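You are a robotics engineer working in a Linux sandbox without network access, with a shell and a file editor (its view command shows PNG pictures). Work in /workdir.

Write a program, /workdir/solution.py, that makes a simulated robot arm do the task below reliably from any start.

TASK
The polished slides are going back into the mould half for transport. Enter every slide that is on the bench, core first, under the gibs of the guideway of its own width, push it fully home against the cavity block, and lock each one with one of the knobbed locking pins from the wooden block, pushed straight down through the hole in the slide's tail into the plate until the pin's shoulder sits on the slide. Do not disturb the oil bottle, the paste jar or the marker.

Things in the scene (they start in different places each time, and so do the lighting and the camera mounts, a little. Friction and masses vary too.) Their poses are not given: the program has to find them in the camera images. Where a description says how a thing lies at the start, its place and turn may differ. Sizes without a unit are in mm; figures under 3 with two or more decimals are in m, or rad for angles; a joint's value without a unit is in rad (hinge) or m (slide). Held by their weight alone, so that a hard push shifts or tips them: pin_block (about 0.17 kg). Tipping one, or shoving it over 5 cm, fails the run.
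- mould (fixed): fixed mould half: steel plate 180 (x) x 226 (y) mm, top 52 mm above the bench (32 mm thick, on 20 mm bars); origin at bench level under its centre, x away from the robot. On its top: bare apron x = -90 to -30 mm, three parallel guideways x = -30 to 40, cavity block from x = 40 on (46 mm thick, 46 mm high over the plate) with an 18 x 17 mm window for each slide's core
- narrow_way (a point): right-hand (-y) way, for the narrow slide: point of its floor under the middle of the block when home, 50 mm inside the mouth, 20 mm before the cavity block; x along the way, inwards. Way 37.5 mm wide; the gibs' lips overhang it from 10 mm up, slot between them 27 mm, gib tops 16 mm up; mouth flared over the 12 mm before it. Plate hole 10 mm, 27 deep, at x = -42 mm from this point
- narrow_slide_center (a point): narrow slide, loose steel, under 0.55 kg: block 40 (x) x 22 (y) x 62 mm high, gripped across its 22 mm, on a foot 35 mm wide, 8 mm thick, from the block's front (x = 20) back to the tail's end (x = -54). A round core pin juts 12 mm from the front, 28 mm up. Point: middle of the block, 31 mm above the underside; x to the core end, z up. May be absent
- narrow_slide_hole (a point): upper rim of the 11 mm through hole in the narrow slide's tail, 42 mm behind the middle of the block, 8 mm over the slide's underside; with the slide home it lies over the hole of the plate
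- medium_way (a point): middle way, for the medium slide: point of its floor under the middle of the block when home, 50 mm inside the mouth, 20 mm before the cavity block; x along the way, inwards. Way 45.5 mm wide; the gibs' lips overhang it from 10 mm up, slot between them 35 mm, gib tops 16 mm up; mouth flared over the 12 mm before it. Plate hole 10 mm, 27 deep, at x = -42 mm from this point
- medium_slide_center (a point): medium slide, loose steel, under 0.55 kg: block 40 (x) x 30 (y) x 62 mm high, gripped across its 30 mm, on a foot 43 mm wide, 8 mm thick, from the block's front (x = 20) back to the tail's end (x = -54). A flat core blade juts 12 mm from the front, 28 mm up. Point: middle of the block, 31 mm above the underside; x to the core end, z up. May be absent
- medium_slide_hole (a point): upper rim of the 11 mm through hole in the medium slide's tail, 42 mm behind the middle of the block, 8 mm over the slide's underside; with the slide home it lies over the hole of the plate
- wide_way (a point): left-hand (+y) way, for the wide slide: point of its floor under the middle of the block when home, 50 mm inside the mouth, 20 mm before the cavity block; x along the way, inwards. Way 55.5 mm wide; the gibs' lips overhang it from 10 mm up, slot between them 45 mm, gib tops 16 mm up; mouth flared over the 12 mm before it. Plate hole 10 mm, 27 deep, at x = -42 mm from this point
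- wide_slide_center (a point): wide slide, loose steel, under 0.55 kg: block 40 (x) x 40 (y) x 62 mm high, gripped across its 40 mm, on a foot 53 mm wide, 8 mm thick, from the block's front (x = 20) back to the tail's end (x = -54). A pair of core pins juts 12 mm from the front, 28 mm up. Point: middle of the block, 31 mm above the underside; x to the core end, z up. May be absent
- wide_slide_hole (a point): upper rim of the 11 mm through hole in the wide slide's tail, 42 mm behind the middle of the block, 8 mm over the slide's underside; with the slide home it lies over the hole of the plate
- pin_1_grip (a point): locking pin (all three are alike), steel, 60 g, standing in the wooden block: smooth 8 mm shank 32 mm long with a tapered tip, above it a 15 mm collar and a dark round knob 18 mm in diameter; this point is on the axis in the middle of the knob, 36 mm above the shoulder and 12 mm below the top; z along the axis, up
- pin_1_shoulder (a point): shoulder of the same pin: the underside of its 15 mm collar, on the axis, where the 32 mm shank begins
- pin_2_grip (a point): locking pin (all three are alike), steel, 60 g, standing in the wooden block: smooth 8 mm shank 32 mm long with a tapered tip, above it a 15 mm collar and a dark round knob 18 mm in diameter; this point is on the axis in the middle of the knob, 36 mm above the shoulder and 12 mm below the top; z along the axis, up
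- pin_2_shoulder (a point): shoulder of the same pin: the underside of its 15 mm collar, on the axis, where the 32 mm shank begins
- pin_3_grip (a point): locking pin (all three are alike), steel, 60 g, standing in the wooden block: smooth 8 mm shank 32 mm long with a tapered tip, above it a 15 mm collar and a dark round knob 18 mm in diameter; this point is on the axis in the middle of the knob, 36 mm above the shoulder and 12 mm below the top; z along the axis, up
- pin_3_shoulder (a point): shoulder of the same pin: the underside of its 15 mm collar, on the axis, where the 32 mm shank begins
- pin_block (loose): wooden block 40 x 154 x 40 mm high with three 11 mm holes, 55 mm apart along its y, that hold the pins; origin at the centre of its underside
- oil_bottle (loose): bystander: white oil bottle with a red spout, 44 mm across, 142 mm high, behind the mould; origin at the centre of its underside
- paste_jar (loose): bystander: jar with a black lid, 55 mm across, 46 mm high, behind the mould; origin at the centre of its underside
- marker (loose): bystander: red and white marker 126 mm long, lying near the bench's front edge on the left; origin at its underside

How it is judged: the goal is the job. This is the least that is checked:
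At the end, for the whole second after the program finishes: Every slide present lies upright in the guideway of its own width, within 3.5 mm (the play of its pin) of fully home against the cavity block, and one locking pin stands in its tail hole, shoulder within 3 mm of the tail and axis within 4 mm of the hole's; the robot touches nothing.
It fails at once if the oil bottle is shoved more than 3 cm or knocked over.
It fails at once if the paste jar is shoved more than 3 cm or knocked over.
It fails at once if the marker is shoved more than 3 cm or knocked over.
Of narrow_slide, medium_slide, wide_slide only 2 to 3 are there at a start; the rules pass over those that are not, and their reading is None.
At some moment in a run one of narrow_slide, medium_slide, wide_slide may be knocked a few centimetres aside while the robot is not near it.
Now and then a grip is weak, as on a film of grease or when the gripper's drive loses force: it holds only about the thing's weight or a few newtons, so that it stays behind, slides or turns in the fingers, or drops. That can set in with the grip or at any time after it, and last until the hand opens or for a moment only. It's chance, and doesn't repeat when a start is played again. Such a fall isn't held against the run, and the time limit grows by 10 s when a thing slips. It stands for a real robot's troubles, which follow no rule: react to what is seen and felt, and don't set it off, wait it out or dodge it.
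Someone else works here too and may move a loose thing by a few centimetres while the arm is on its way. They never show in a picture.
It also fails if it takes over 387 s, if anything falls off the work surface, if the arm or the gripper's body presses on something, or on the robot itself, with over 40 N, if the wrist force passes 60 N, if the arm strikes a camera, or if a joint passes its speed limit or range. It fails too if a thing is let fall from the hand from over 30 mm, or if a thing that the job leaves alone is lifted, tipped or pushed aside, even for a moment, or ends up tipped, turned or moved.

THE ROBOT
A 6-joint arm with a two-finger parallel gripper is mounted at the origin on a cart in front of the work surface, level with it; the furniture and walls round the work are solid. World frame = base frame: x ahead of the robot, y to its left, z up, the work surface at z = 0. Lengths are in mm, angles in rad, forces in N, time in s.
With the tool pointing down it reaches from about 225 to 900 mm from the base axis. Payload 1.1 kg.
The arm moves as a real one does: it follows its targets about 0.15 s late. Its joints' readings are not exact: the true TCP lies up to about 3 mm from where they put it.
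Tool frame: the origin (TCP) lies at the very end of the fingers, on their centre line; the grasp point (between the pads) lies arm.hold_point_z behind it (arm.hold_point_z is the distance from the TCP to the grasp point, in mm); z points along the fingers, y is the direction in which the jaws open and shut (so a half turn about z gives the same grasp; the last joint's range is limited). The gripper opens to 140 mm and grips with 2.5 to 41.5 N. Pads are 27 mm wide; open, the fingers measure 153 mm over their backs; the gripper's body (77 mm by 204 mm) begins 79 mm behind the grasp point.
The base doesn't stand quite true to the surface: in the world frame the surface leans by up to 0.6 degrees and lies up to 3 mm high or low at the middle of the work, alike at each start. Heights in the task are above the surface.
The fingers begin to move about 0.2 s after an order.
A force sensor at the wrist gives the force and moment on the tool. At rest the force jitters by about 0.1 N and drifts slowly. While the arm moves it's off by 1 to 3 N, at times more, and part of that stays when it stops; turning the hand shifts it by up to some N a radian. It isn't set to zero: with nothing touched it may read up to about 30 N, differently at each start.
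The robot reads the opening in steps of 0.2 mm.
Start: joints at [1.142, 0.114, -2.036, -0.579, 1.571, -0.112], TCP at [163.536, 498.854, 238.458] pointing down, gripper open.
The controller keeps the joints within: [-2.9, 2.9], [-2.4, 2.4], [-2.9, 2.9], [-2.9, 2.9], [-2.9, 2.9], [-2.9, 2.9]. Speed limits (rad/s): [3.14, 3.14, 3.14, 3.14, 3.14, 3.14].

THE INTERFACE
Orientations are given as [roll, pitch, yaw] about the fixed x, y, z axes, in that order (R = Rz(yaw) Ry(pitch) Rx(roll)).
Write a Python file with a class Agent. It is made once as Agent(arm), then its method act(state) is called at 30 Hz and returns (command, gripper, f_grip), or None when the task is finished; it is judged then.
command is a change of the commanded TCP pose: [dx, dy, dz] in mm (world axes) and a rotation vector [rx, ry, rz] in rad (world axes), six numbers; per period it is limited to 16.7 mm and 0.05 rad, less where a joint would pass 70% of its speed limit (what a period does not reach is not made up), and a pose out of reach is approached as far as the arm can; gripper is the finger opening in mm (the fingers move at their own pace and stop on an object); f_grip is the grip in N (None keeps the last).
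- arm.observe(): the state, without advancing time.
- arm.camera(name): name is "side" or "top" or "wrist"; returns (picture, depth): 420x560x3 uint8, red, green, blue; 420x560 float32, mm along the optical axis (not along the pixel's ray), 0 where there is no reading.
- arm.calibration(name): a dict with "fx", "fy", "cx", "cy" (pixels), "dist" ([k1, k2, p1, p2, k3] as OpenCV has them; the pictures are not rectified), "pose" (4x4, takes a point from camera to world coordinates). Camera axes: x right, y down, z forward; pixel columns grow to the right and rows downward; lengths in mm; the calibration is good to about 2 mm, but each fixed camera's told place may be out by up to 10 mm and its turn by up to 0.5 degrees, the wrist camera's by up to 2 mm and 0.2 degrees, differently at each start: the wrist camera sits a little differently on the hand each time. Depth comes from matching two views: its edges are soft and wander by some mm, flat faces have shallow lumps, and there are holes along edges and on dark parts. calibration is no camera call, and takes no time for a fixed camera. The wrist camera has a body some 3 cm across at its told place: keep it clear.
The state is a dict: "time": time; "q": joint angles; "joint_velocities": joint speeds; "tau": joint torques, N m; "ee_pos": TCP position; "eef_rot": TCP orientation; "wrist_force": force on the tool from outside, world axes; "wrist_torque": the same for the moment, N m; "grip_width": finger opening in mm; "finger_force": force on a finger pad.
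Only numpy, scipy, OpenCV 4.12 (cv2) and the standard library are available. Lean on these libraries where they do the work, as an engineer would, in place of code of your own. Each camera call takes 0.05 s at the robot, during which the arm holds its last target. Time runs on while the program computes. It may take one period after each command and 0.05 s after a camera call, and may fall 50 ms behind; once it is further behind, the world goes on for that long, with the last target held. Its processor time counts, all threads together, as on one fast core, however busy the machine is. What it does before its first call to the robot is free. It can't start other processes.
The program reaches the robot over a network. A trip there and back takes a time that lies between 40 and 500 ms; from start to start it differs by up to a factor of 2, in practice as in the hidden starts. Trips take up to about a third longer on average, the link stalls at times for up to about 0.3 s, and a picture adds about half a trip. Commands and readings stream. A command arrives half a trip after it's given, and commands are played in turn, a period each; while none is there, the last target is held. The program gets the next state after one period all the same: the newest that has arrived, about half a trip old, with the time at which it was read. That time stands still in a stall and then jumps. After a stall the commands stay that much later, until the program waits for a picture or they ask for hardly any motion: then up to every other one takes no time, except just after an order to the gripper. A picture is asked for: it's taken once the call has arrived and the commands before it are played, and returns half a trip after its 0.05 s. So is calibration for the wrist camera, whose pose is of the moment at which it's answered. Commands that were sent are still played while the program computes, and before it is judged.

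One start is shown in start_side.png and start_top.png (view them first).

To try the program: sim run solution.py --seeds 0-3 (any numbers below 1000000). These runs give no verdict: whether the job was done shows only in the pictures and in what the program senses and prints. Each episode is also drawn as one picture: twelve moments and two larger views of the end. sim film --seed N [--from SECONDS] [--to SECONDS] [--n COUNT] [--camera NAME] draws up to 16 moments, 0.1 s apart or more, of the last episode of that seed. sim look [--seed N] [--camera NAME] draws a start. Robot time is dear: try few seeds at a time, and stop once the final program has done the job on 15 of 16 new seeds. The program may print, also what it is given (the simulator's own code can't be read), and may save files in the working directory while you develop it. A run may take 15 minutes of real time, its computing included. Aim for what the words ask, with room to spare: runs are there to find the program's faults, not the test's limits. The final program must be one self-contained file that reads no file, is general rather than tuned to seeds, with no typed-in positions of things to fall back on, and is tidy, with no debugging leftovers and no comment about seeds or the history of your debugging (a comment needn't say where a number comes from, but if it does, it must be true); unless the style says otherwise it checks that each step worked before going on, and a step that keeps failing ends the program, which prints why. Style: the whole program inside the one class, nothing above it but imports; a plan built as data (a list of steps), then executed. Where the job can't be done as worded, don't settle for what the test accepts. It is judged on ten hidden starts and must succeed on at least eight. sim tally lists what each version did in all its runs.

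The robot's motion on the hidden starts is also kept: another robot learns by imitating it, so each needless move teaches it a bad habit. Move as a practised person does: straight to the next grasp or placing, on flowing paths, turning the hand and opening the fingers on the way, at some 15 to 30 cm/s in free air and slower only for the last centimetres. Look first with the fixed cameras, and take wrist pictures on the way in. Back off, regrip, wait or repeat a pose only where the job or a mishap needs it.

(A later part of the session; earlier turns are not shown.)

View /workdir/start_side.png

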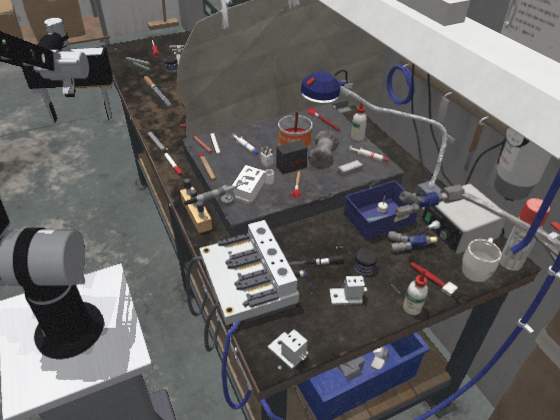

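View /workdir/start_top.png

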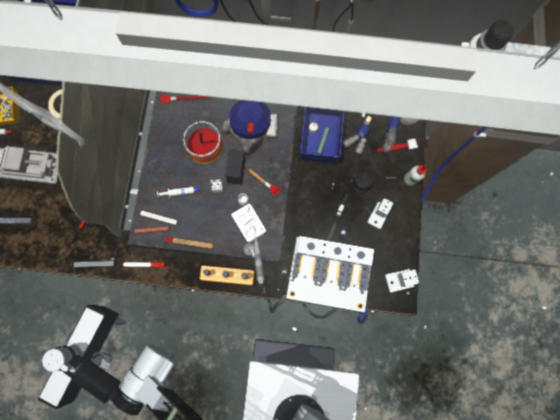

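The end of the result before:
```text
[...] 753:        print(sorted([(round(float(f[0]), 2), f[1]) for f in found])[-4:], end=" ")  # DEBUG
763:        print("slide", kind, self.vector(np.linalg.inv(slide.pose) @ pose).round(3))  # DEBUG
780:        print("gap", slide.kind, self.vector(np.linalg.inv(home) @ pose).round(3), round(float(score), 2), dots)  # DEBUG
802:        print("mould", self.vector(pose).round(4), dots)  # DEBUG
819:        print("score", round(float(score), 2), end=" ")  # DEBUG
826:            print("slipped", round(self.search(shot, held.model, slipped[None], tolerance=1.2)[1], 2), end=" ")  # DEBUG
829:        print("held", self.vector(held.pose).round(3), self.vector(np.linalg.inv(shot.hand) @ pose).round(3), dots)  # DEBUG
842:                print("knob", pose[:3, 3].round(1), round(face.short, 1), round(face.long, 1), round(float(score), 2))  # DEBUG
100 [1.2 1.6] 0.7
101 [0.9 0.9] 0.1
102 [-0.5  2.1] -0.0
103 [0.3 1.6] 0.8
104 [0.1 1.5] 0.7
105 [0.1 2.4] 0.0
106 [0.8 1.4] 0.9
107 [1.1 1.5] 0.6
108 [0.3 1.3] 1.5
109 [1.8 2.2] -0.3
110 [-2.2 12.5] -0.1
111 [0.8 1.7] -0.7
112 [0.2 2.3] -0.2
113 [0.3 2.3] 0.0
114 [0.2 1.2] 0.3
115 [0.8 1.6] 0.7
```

```bash
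cd /workdir; python3 - <<'E'
import cv2,numpy as np
fs=[l.split()[-1] for l in open('tops.txt')];T=[]
for f in fs:
    im=cv2.imread(f);a,b=[cv2.resize(x[270:325,180:295],None,fx=4,fy=4,interpolation=cv2.INTER_CUBIC) for x in (im[:,:600],im[:,600:])]
    g=lambda x:x[...,2]
    o=np.dstack([g(b),g(b),g(a)]);cv2.putText(o,f[-7:-4],(5,25),0,.8,(0,255,0),2);T.append(o)
cv2.imwrite('a.png',np.vstack([np.hstack(T[i:i+4]) for i in range(0,16,4)]))
E
grep -h "pin grasp" *.log | head -40
```

View /workdir/a.png

```text
    pin grasp [387.83 246.77  66.17   0.     0.01  -0.9 ] 15.6
    pin grasp [382.68 243.25  66.94   0.     0.01  -0.9 ] 16.5
    pin grasp [382.68 243.25  66.94   0.     0.01  -0.9 ] 16.5
    pin grasp [382.84 297.48  67.27   0.01   0.    -0.11] 28.9
    pin grasp [383.8  297.72  67.52   0.01   0.    -0.11] 28.9
    pin grasp [385.26 352.04  67.69   0.01   0.    -0.11] 101.1
    pin grasp [384.35 352.38  67.38   0.01   0.    -0.11] 101.8
    pin grasp [391.72 294.3   64.54   0.01  -0.     0.  ] 24.3
    pin grasp [391.43 288.19  65.05   0.01  -0.     0.  ] 19.6
    pin grasp [389.1  234.76  64.84   0.01   0.01  -1.05] 17.7
    pin grasp [389.33 230.84  64.87   0.01   0.01  -1.05] 15.0
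    pin grasp [390.33 174.92  65.18   0.01  -0.29  -1.31] 9.6
    pin grasp [389.04 173.91  65.76   0.01  -0.29  -1.31] 9.7
    pin grasp [394.48 229.1   67.42   0.     0.01  -1.17] 22.2
    pin grasp [390.97 226.07  67.45   0.     0.01  -1.17] 20.8
    pin grasp [390.36 280.61  67.72   0.01  -0.    -0.12] 16.9
    pin grasp [389.3  280.27  67.62   0.01  -0.    -0.12] 16.8
```

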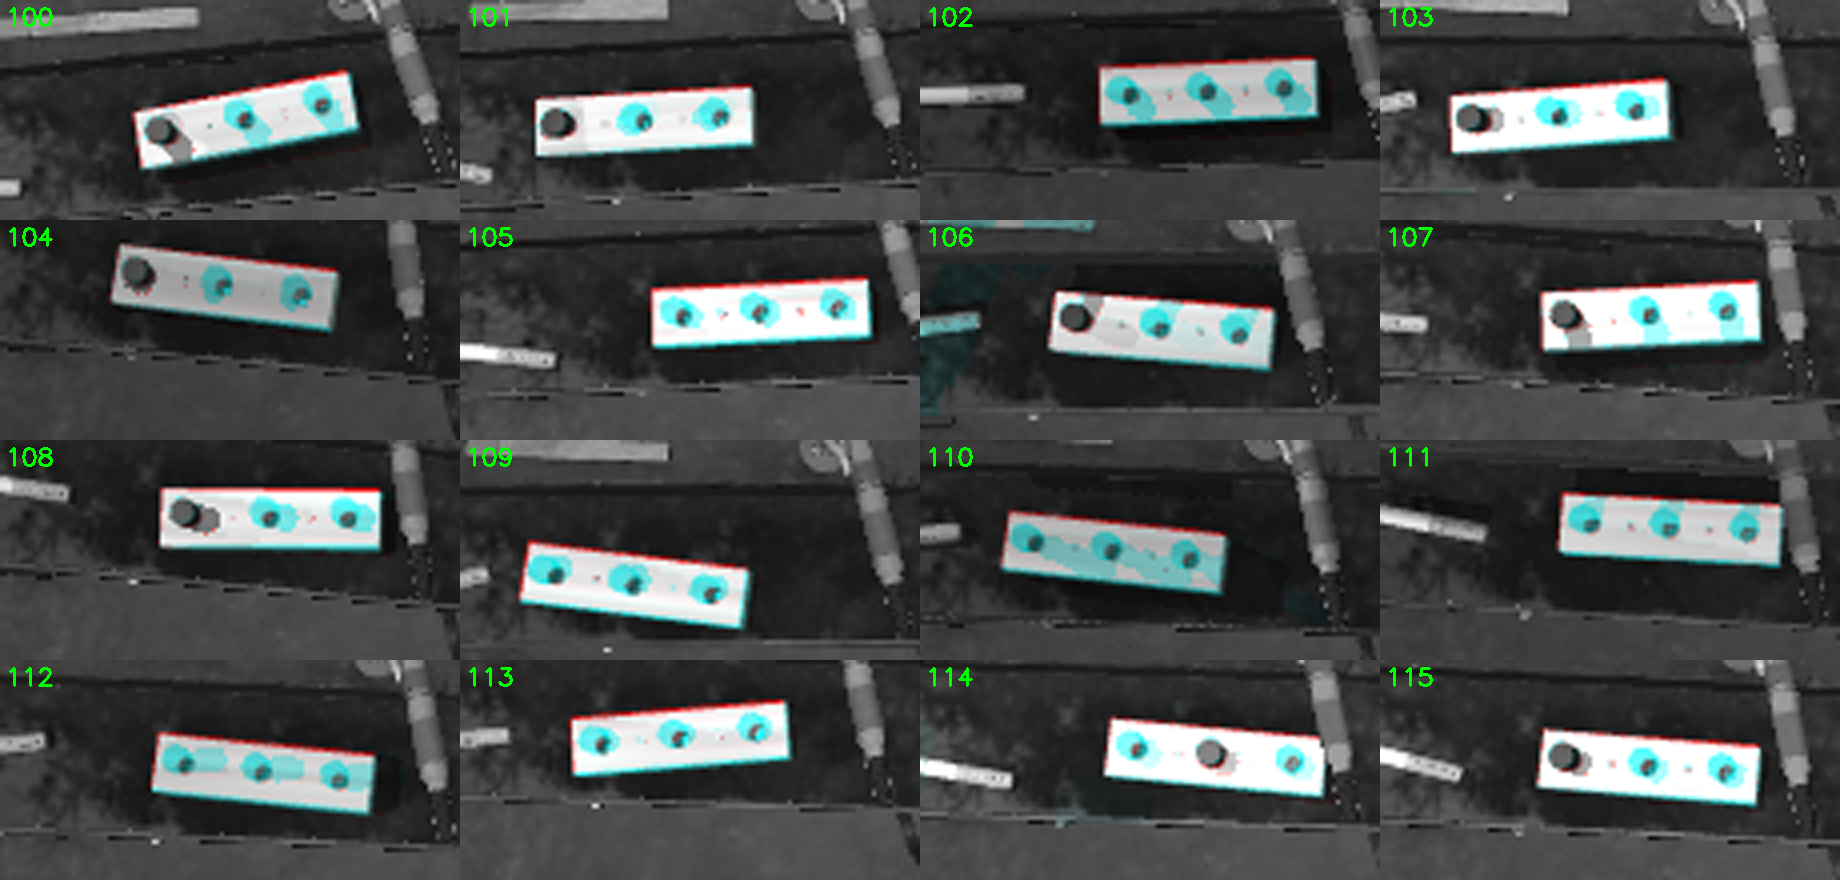

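```bash
cd /workdir; time sim film --seed 108 --from 28 --to 52 --n 16 --camera side; cp $(ls -t pics/*.png | head -1) a.png; python3 -c "
import cv2;print(cv2.imread('a.png').shape)"
```

View /workdir/a.png

```text
picture: /workdir/pics/part_21_108.png
(900, 1200, 3)

real	0m23.383s
user	0m0.082s
sys	0m0.022s
```

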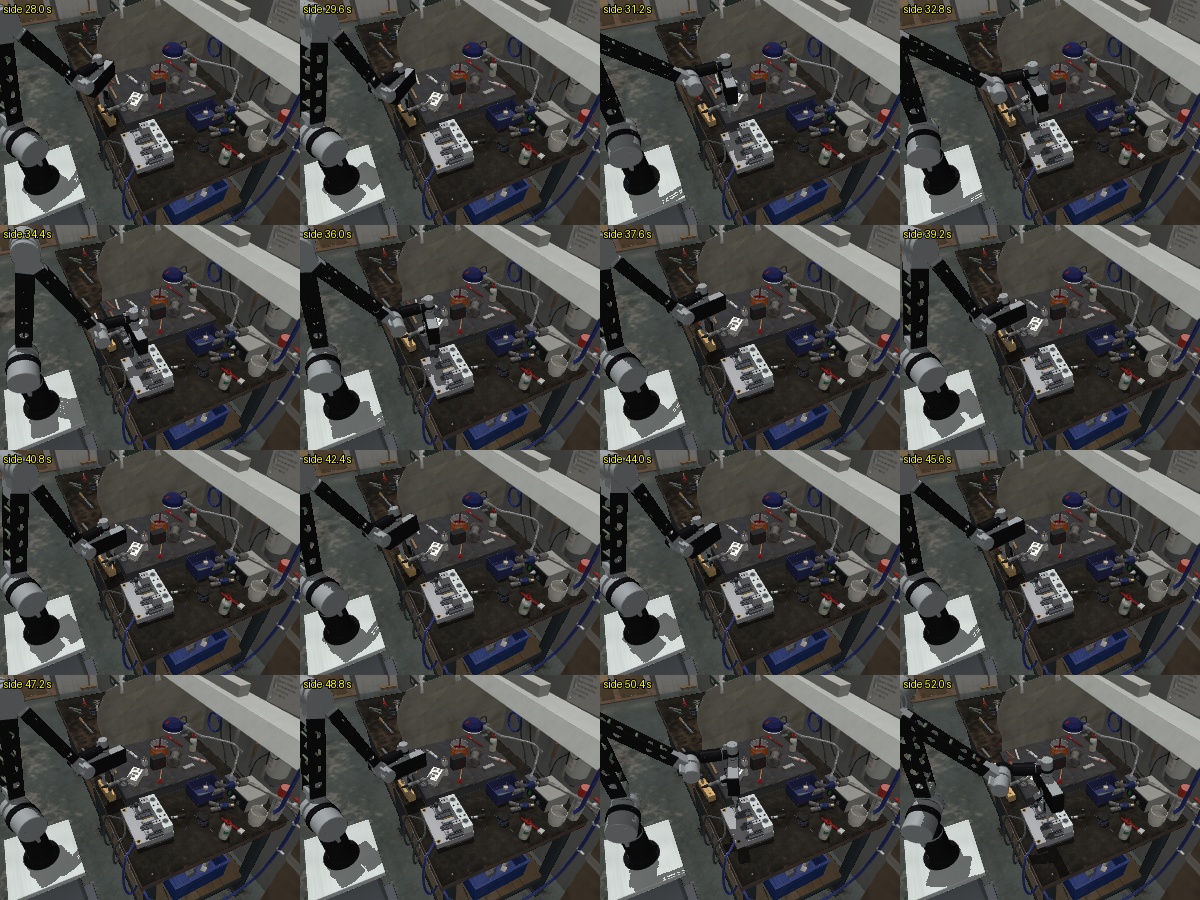

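```bash
cd /workdir; sim film --seed 108 --from 29.2 --to 30.7 --n 16 --camera wrist; cp $(ls -t pics/*.png | head -1) a.png; sim film --seed 108 --from 48.2 --to 49.7 --n 16 --camera wrist; cp $(ls -t pics/*.png | head -1) b.png; ls *.py *.log; sed -n 566,586p solution.py; sed -n 656,690p solution.py
```

View /workdir/a.png

View /workdir/b.png

```text
picture: /workdir/pics/part_22_108.png
picture: /workdir/pics/part_23_108.png
all.log
ba.py
debug_version.py
dev.py
dev1.py
dev2.py
dev3.py
dev4.py
ed.py
ends.py
f1.log
f2.log
h1.log
h2.log
h3.log
h4.log
hook1.py
hook2.py
hook3.py
hook4.py
off.py
plot.py
probe.py
probe2.py
probe2_body.py
probe3.py
rec.py
replay.py
rough.py
show.py
solution.py
tsurvey.py
u.py
v.py

    def survey(self):
        """Find mould, slides, pins and obstacles roughly with the top camera."""
        self.wrist = self.arm.calibration("wrist")
        self.hand_eye = np.linalg.inv(self.hand()) @ self.wrist["pose"]
        shot = self.make_shot("top", *self.arm.camera("top"), self.arm.calibration("top"))
        x, y, z = np.moveaxis(shot.cloud, -1, 0)
        zone = shot.valid & (np.hypot(x, y) > 280) & (np.hypot(x, y) < 900) & (x > 0) & (z < 220)
        level = np.median(z[zone & (np.abs(z) < 20)])
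        shot.cloud[..., 2] -= level
        shot.pose[2, 3] -= level
        shot.valid = zone
        self.mould = self.find_mould(shot)
        self.pin_block = self.find_pin_block(shot)
        self.pins = [SimpleNamespace(pose=self.pin_block @ self.frame(y=y, z=self.PIN_BLOCK_HEIGHT))
                     for y in (-55, 0, 55)]
        self.slides = self.find_slides(shot)
        if not self.slides:
            raise self.Mishap("no slide was found on the bench")
        self.clutter = self.find_clutter(shot)

    def find_clutter(self, shot):
        """Points of everything that stays put, with the bottle's thin spout at full height."""
        red, green, _ = np.moveaxis(shot.picture.astype(int), -1, 0)
        cloud = shot.cloud.copy()
        cloud[(red > green + 60) & (cloud[..., 2] > 92) & (cloud[..., 2] < self.BOTTLE_HEIGHT), 2] = self.BOTTLE_HEIGHT
        points = cloud[shot.valid & (cloud[..., 2] > 20)]
        modelled = [(self.mould, self.mould_shape.bounds)]
        modelled += [(slide.pose, self.slide_models[slide.kind].bounds) for slide in self.slides]
        for pose, box in modelled:
            points = points[self.box_distance(self.apply(np.linalg.inv(pose), points), box) > 12]
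        return self.thin(points, 5.0)

    def obstacles(self, wanted=None, absent=None):
        """Points to keep clear of, with room for slides that have been knocked since they were seen."""
        parts = [self.clutter, self.apply(self.mould, self.mould_shape.points)]
        drawn = [self.held.thing] if self.held and self.held.model is self.pin_shape else []
        parts += [self.apply(pin.pose, self.pin_shape.points[::4]) for pin in self.pins + drawn]
        for slide in self.slides:
            if slide is absent or (self.held and slide is self.held.thing):
                continue
            if slide is wanted or slide.locked:
                shifts = [(0, 0, 0)]
            elif self.apart(slide.pose, self.way(slide.kind)) < 5:
                shifts = [(0, 0, 0), (-25, 0, 0), (-50, 0, 0)]
            else:
                shifts = list(itertools.product((-20, 20), (-20, 20), [0]))
            parts += [self.apply(slide.pose, self.slide_models[slide.kind].points[::4] + shift) for shift in shifts]
            if slide.locked:
                parts.append(self.apply(slide.pose, self.pin_shape.points[::4] + self.TAIL_HOLE))
        return np.vstack(parts)

    # ------------------------------------------------------------------ close looks

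    def way(self, kind, x=HOME_X):
        return self.mould @ self.frame(x, self.WAY_Y[kind], self.PLATE_Z)
```

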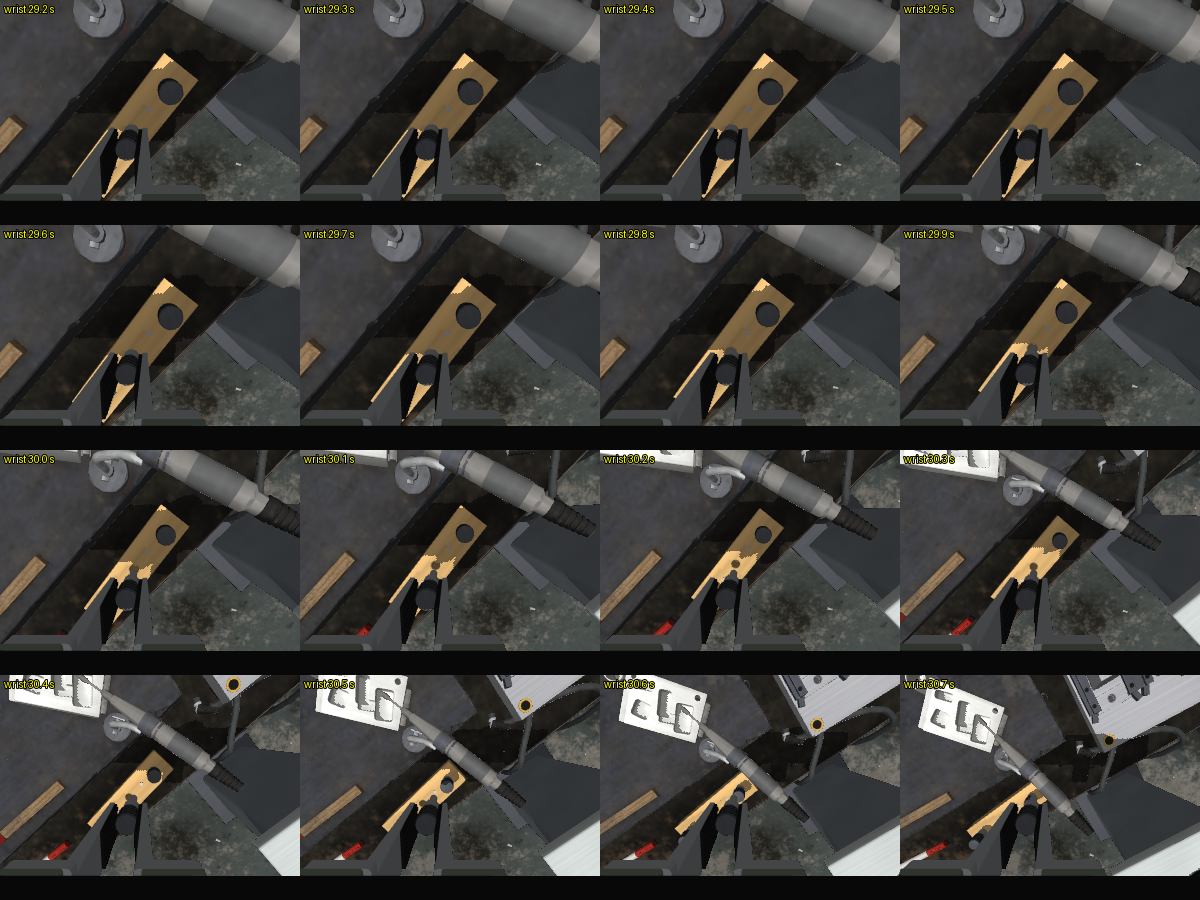

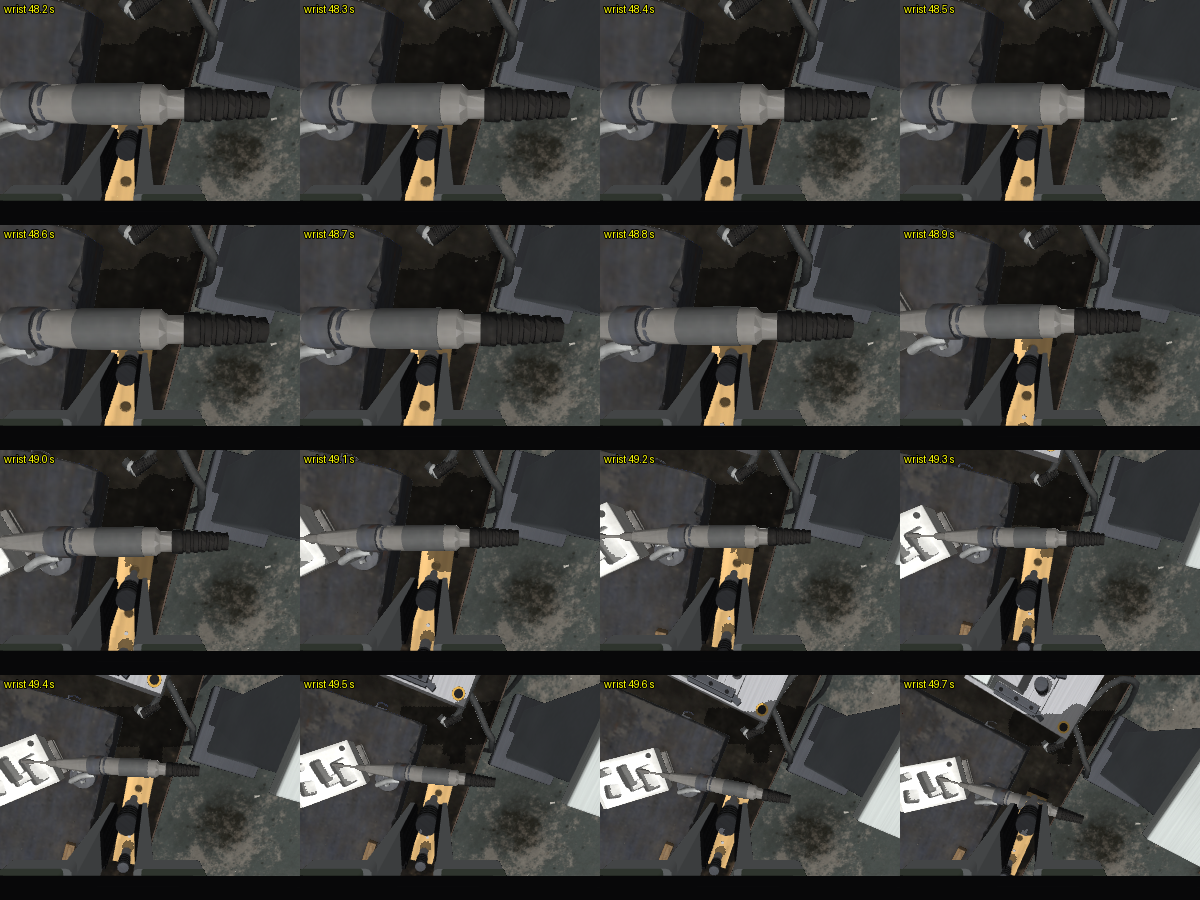

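```bash
cd /workdir; cat rec.py; cat plot.py; tail -40 dev.py; ls -lt | head -60; find . -name "*.pkl" -o -name "*.npz" | head -60
```

```text


import pickle, time as _time
np.set_printoptions(suppress=True, linewidth=200)
_Base = Agent
class Agent(_Base):
    def __init__(s, arm):
        super().__init__(arm); s.LOG=[]; s.SH=[]; s.name='d/s%d.pk'%(_time.time()*1e6%1e12); print(s.name)
    def make_shot(s, name, picture, depth, cal):
        s.SH.append(dict(name=name, im=picture, d=depth, c=cal, st=s.state, hand=s.hand(), held=None if s.held is None else (s.held.width, s.held.pose.copy()),
                         mould=getattr(s,'mould',None), slides=[(x.kind,x.pose.copy()) for x in getattr(s,'slides',[])]))
        s.dump(('S',s.SH[-1])); s.SH[-1]=None
        print('[%d] %.1f'%(len(s.SH)-1, s.state['time']), end=' ')
        return super().make_shot(name, picture, depth, cal)
    def dump(s,x):
        with open('/workdir/'+s.name,'ab') as f: pickle.dump(x,f)
    def act(s, st):
        try: r = super().act(st)
        except Exception:
            import traceback; print(traceback.format_exc()); r=None
        s.LOG.append(np.r_[st['time'], s.target, st['ee_pos'], st['wrist_force'], st['grip_width'], s.opening, st['finger_force'], st['q'], st['wrist_torque'], st['eef_rot']])
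        if r is None or len(s.LOG)>=10: s.dump(('L',s.LOG)); s.LOG=[]
        return r
from u import *
import sys
S,L=rd(sys.argv[1])
t0,t1=(float(sys.argv[2]),float(sys.argv[3])) if len(sys.argv)>2 else (0,L[-1,0])
k=(L[:,0]>=t0)&(L[:,0]<=t1);L=L[k];t=L[:,0]
v=np.r_[0,np.linalg.norm(np.diff(L[:,1:4],axis=0),axis=1)*30]
rows=[('z cmd, z',np.c_[L[:,3],L[:,9]]),('speed',v[:,None]),('yaw',L[:,6:7]),('F',L[:,10:13]-L[0,10:13]),('grip',L[:,13:16])]
W=1800;O=np.full((200*len(rows),W,3),255,np.uint8)
for r,(n,Y) in enumerate(rows):
    lo,hi=Y.min(),Y.max()+1e-6
    for s in range(int(t0)+1,int(t1)+1,1 if t1-t0<40 else 5):
        x=int((s-t0)/(t1-t0)*W); cv2.line(O,(x,r*200),(x,r*200+200),(220,220,220)); cv2.putText(O,str(s),(x,r*200+198),0,.35,(0,0,0))
    for j in range(Y.shape[1]): cv2.polylines(O,[np.c_[(t-t0)/(t1-t0)*W,r*200+185-(Y[:,j]-lo)/(hi-lo)*170].astype(np.int32)],False,[(0,0,255),(0,160,0),(255,0,0)][j])
    cv2.putText(O,'%s %.1f..%.1f'%(n,lo,hi),(5,r*200+14),0,.5,(0,0,0))
cv2.imwrite('b.png',O)
    def wrap(angle):
        return (angle + np.pi) % (2 * np.pi) - np.pi

    @staticmethod
    def corners(box):
        return np.array(list(itertools.product(*np.transpose(box))))

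    @staticmethod
    def box_distance(points, box):
        outside = np.maximum(box[0] - points, points - box[1])
        return np.linalg.norm(np.maximum(outside, 0), axis=-1) + np.minimum(outside.max(axis=-1), 0)

    @staticmethod
    def thin(points, cell):
        """The highest point of every square cell."""
        points = points[np.argsort(-points[:, 2])]
        return points[np.unique(np.floor(points[:, :2] / cell) @ (1e4, 1), return_index=True)[1]]


import pickle, time as _time
np.set_printoptions(suppress=True, linewidth=200)
_Base = Agent
class Agent(_Base):
    def __init__(s, arm):
        super().__init__(arm); s.LOG=[]; s.SH=[]; s.name='d/s%d.pk'%(_time.time()*1000%1e9); print(s.name)
    def make_shot(s, name, picture, depth, cal):
        s.SH.append(dict(name=name, im=picture, d=depth, c=cal, st=s.state, hand=s.hand(), held=None if s.held is None else (s.held.width, s.held.pose.copy()),
                         mould=getattr(s,'mould',None), slides=[(x.kind,x.pose.copy()) for x in getattr(s,'slides',[])]))
        s.dump(('S',s.SH[-1])); s.SH[-1]=None
        print('[%d] %.1f'%(len(s.SH)-1, s.state['time']), end=' ')
        return super().make_shot(name, picture, depth, cal)
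    def dump(s,x):
        with open('/workdir/'+s.name,'ab') as f: pickle.dump(x,f)
    def act(s, st):
        try: r = super().act(st)
        except Exception:
            import traceback; print(traceback.format_exc()); r=None
        s.LOG.append(np.r_[st['time'], s.target, st['ee_pos'], st['wrist_force'], st['grip_width'], s.opening, st['finger_force'], st['q'], st['wrist_torque'], st['eef_rot']])
        if r is None or len(s.LOG)>=10: s.dump(('L',s.LOG)); s.LOG=[]
        return r
total 8600
-rw-r--r-- 1 agent agent  988906 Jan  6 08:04 b.png
drwxr-xr-x 2 agent agent    4096 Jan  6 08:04 pics
-rw-r--r-- 1 agent agent  985676 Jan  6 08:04 a.png
-rw-r--r-- 1 agent agent 2729440 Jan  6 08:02 ov1.png
-rw-r--r-- 1 agent agent 2746726 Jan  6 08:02 ov0.png
-rw-r--r-- 1 agent agent     619 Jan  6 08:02 tops.txt
-rw-r--r-- 1 agent agent    4364 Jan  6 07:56 f2.log
-rw-r--r-- 1 agent agent     395 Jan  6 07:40 ends.py
-rw-r--r-- 1 agent agent    4162 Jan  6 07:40 f1.log
-rw-r--r-- 1 agent agent   56996 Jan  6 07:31 solution.py
-rw-r--r-- 1 agent agent   58351 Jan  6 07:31 debug_version.py
-rw-r--r-- 1 agent agent   14845 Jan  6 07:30 h4.log
drwxr-xr-x 2 agent agent    4096 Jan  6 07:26 d
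-rw-r--r-- 1 agent agent   60664 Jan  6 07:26 dev4.py
-rw-r--r-- 1 agent agent    1246 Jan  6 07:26 hook4.py
-rw-r--r-- 1 agent agent    1247 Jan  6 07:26 rec.py
-rw-r--r-- 1 agent agent    7124 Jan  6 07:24 h3.log
-rw-r--r-- 1 agent agent   59026 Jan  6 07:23 dev3.py
-rw-r--r-- 1 agent agent     635 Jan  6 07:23 hook3.py
-rw-r--r-- 1 agent agent     592 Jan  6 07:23 v.py
-rw-r--r-- 1 agent agent   10248 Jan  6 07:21 h2.log
-rw-r--r-- 1 agent agent   55438 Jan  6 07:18 dev2.py
-rw-r--r-- 1 agent agent     659 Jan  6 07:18 hook2.py
-rw-r--r-- 1 agent agent   32419 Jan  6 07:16 all.log
-rw-r--r-- 1 agent agent   10019 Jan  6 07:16 h1.log
-rw-r--r-- 1 agent agent   53367 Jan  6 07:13 dev.py
-rw-r--r-- 1 agent agent   54110 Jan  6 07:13 dev1.py
-rw-r--r-- 1 agent agent     743 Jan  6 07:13 hook1.py
-rw-r--r-- 1 agent agent     311 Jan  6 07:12 off.py
-rw-r--r-- 1 agent agent     932 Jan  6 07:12 plot.py
-rw-r--r-- 1 agent agent     310 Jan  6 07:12 show.py
-rw-r--r-- 1 agent agent    1239 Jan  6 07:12 u.py
-rw-r--r-- 1 agent agent     326 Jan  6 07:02 ed.py
-rw-r--r-- 1 agent agent    1186 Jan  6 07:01 replay.py
-rw-r--r-- 1 agent agent      81 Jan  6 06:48 go.sh
-rw-r--r-- 1 agent agent     811 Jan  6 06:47 tsurvey.py
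-rw-r--r-- 1 agent agent     836 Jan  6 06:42 probe3.txt
-rw-r--r-- 1 agent agent     295 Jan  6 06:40 probe3.py
-rw-r--r-- 1 agent agent    2846 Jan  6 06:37 ba.py
-rw-r--r-- 1 agent agent    4382 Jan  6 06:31 probe2.py
-rw-r--r-- 1 agent agent    1516 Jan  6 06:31 rough.py
-rw-r--r-- 1 agent agent    2069 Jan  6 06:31 probe2_body.py
-rw-r--r-- 1 agent agent     652 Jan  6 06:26 probe.py
-rw-r--r-- 1 agent agent  399494 Jan  1  1970 start_side.png
-rw-r--r-- 1 agent agent  324264 Jan  1  1970 start_top.png
```

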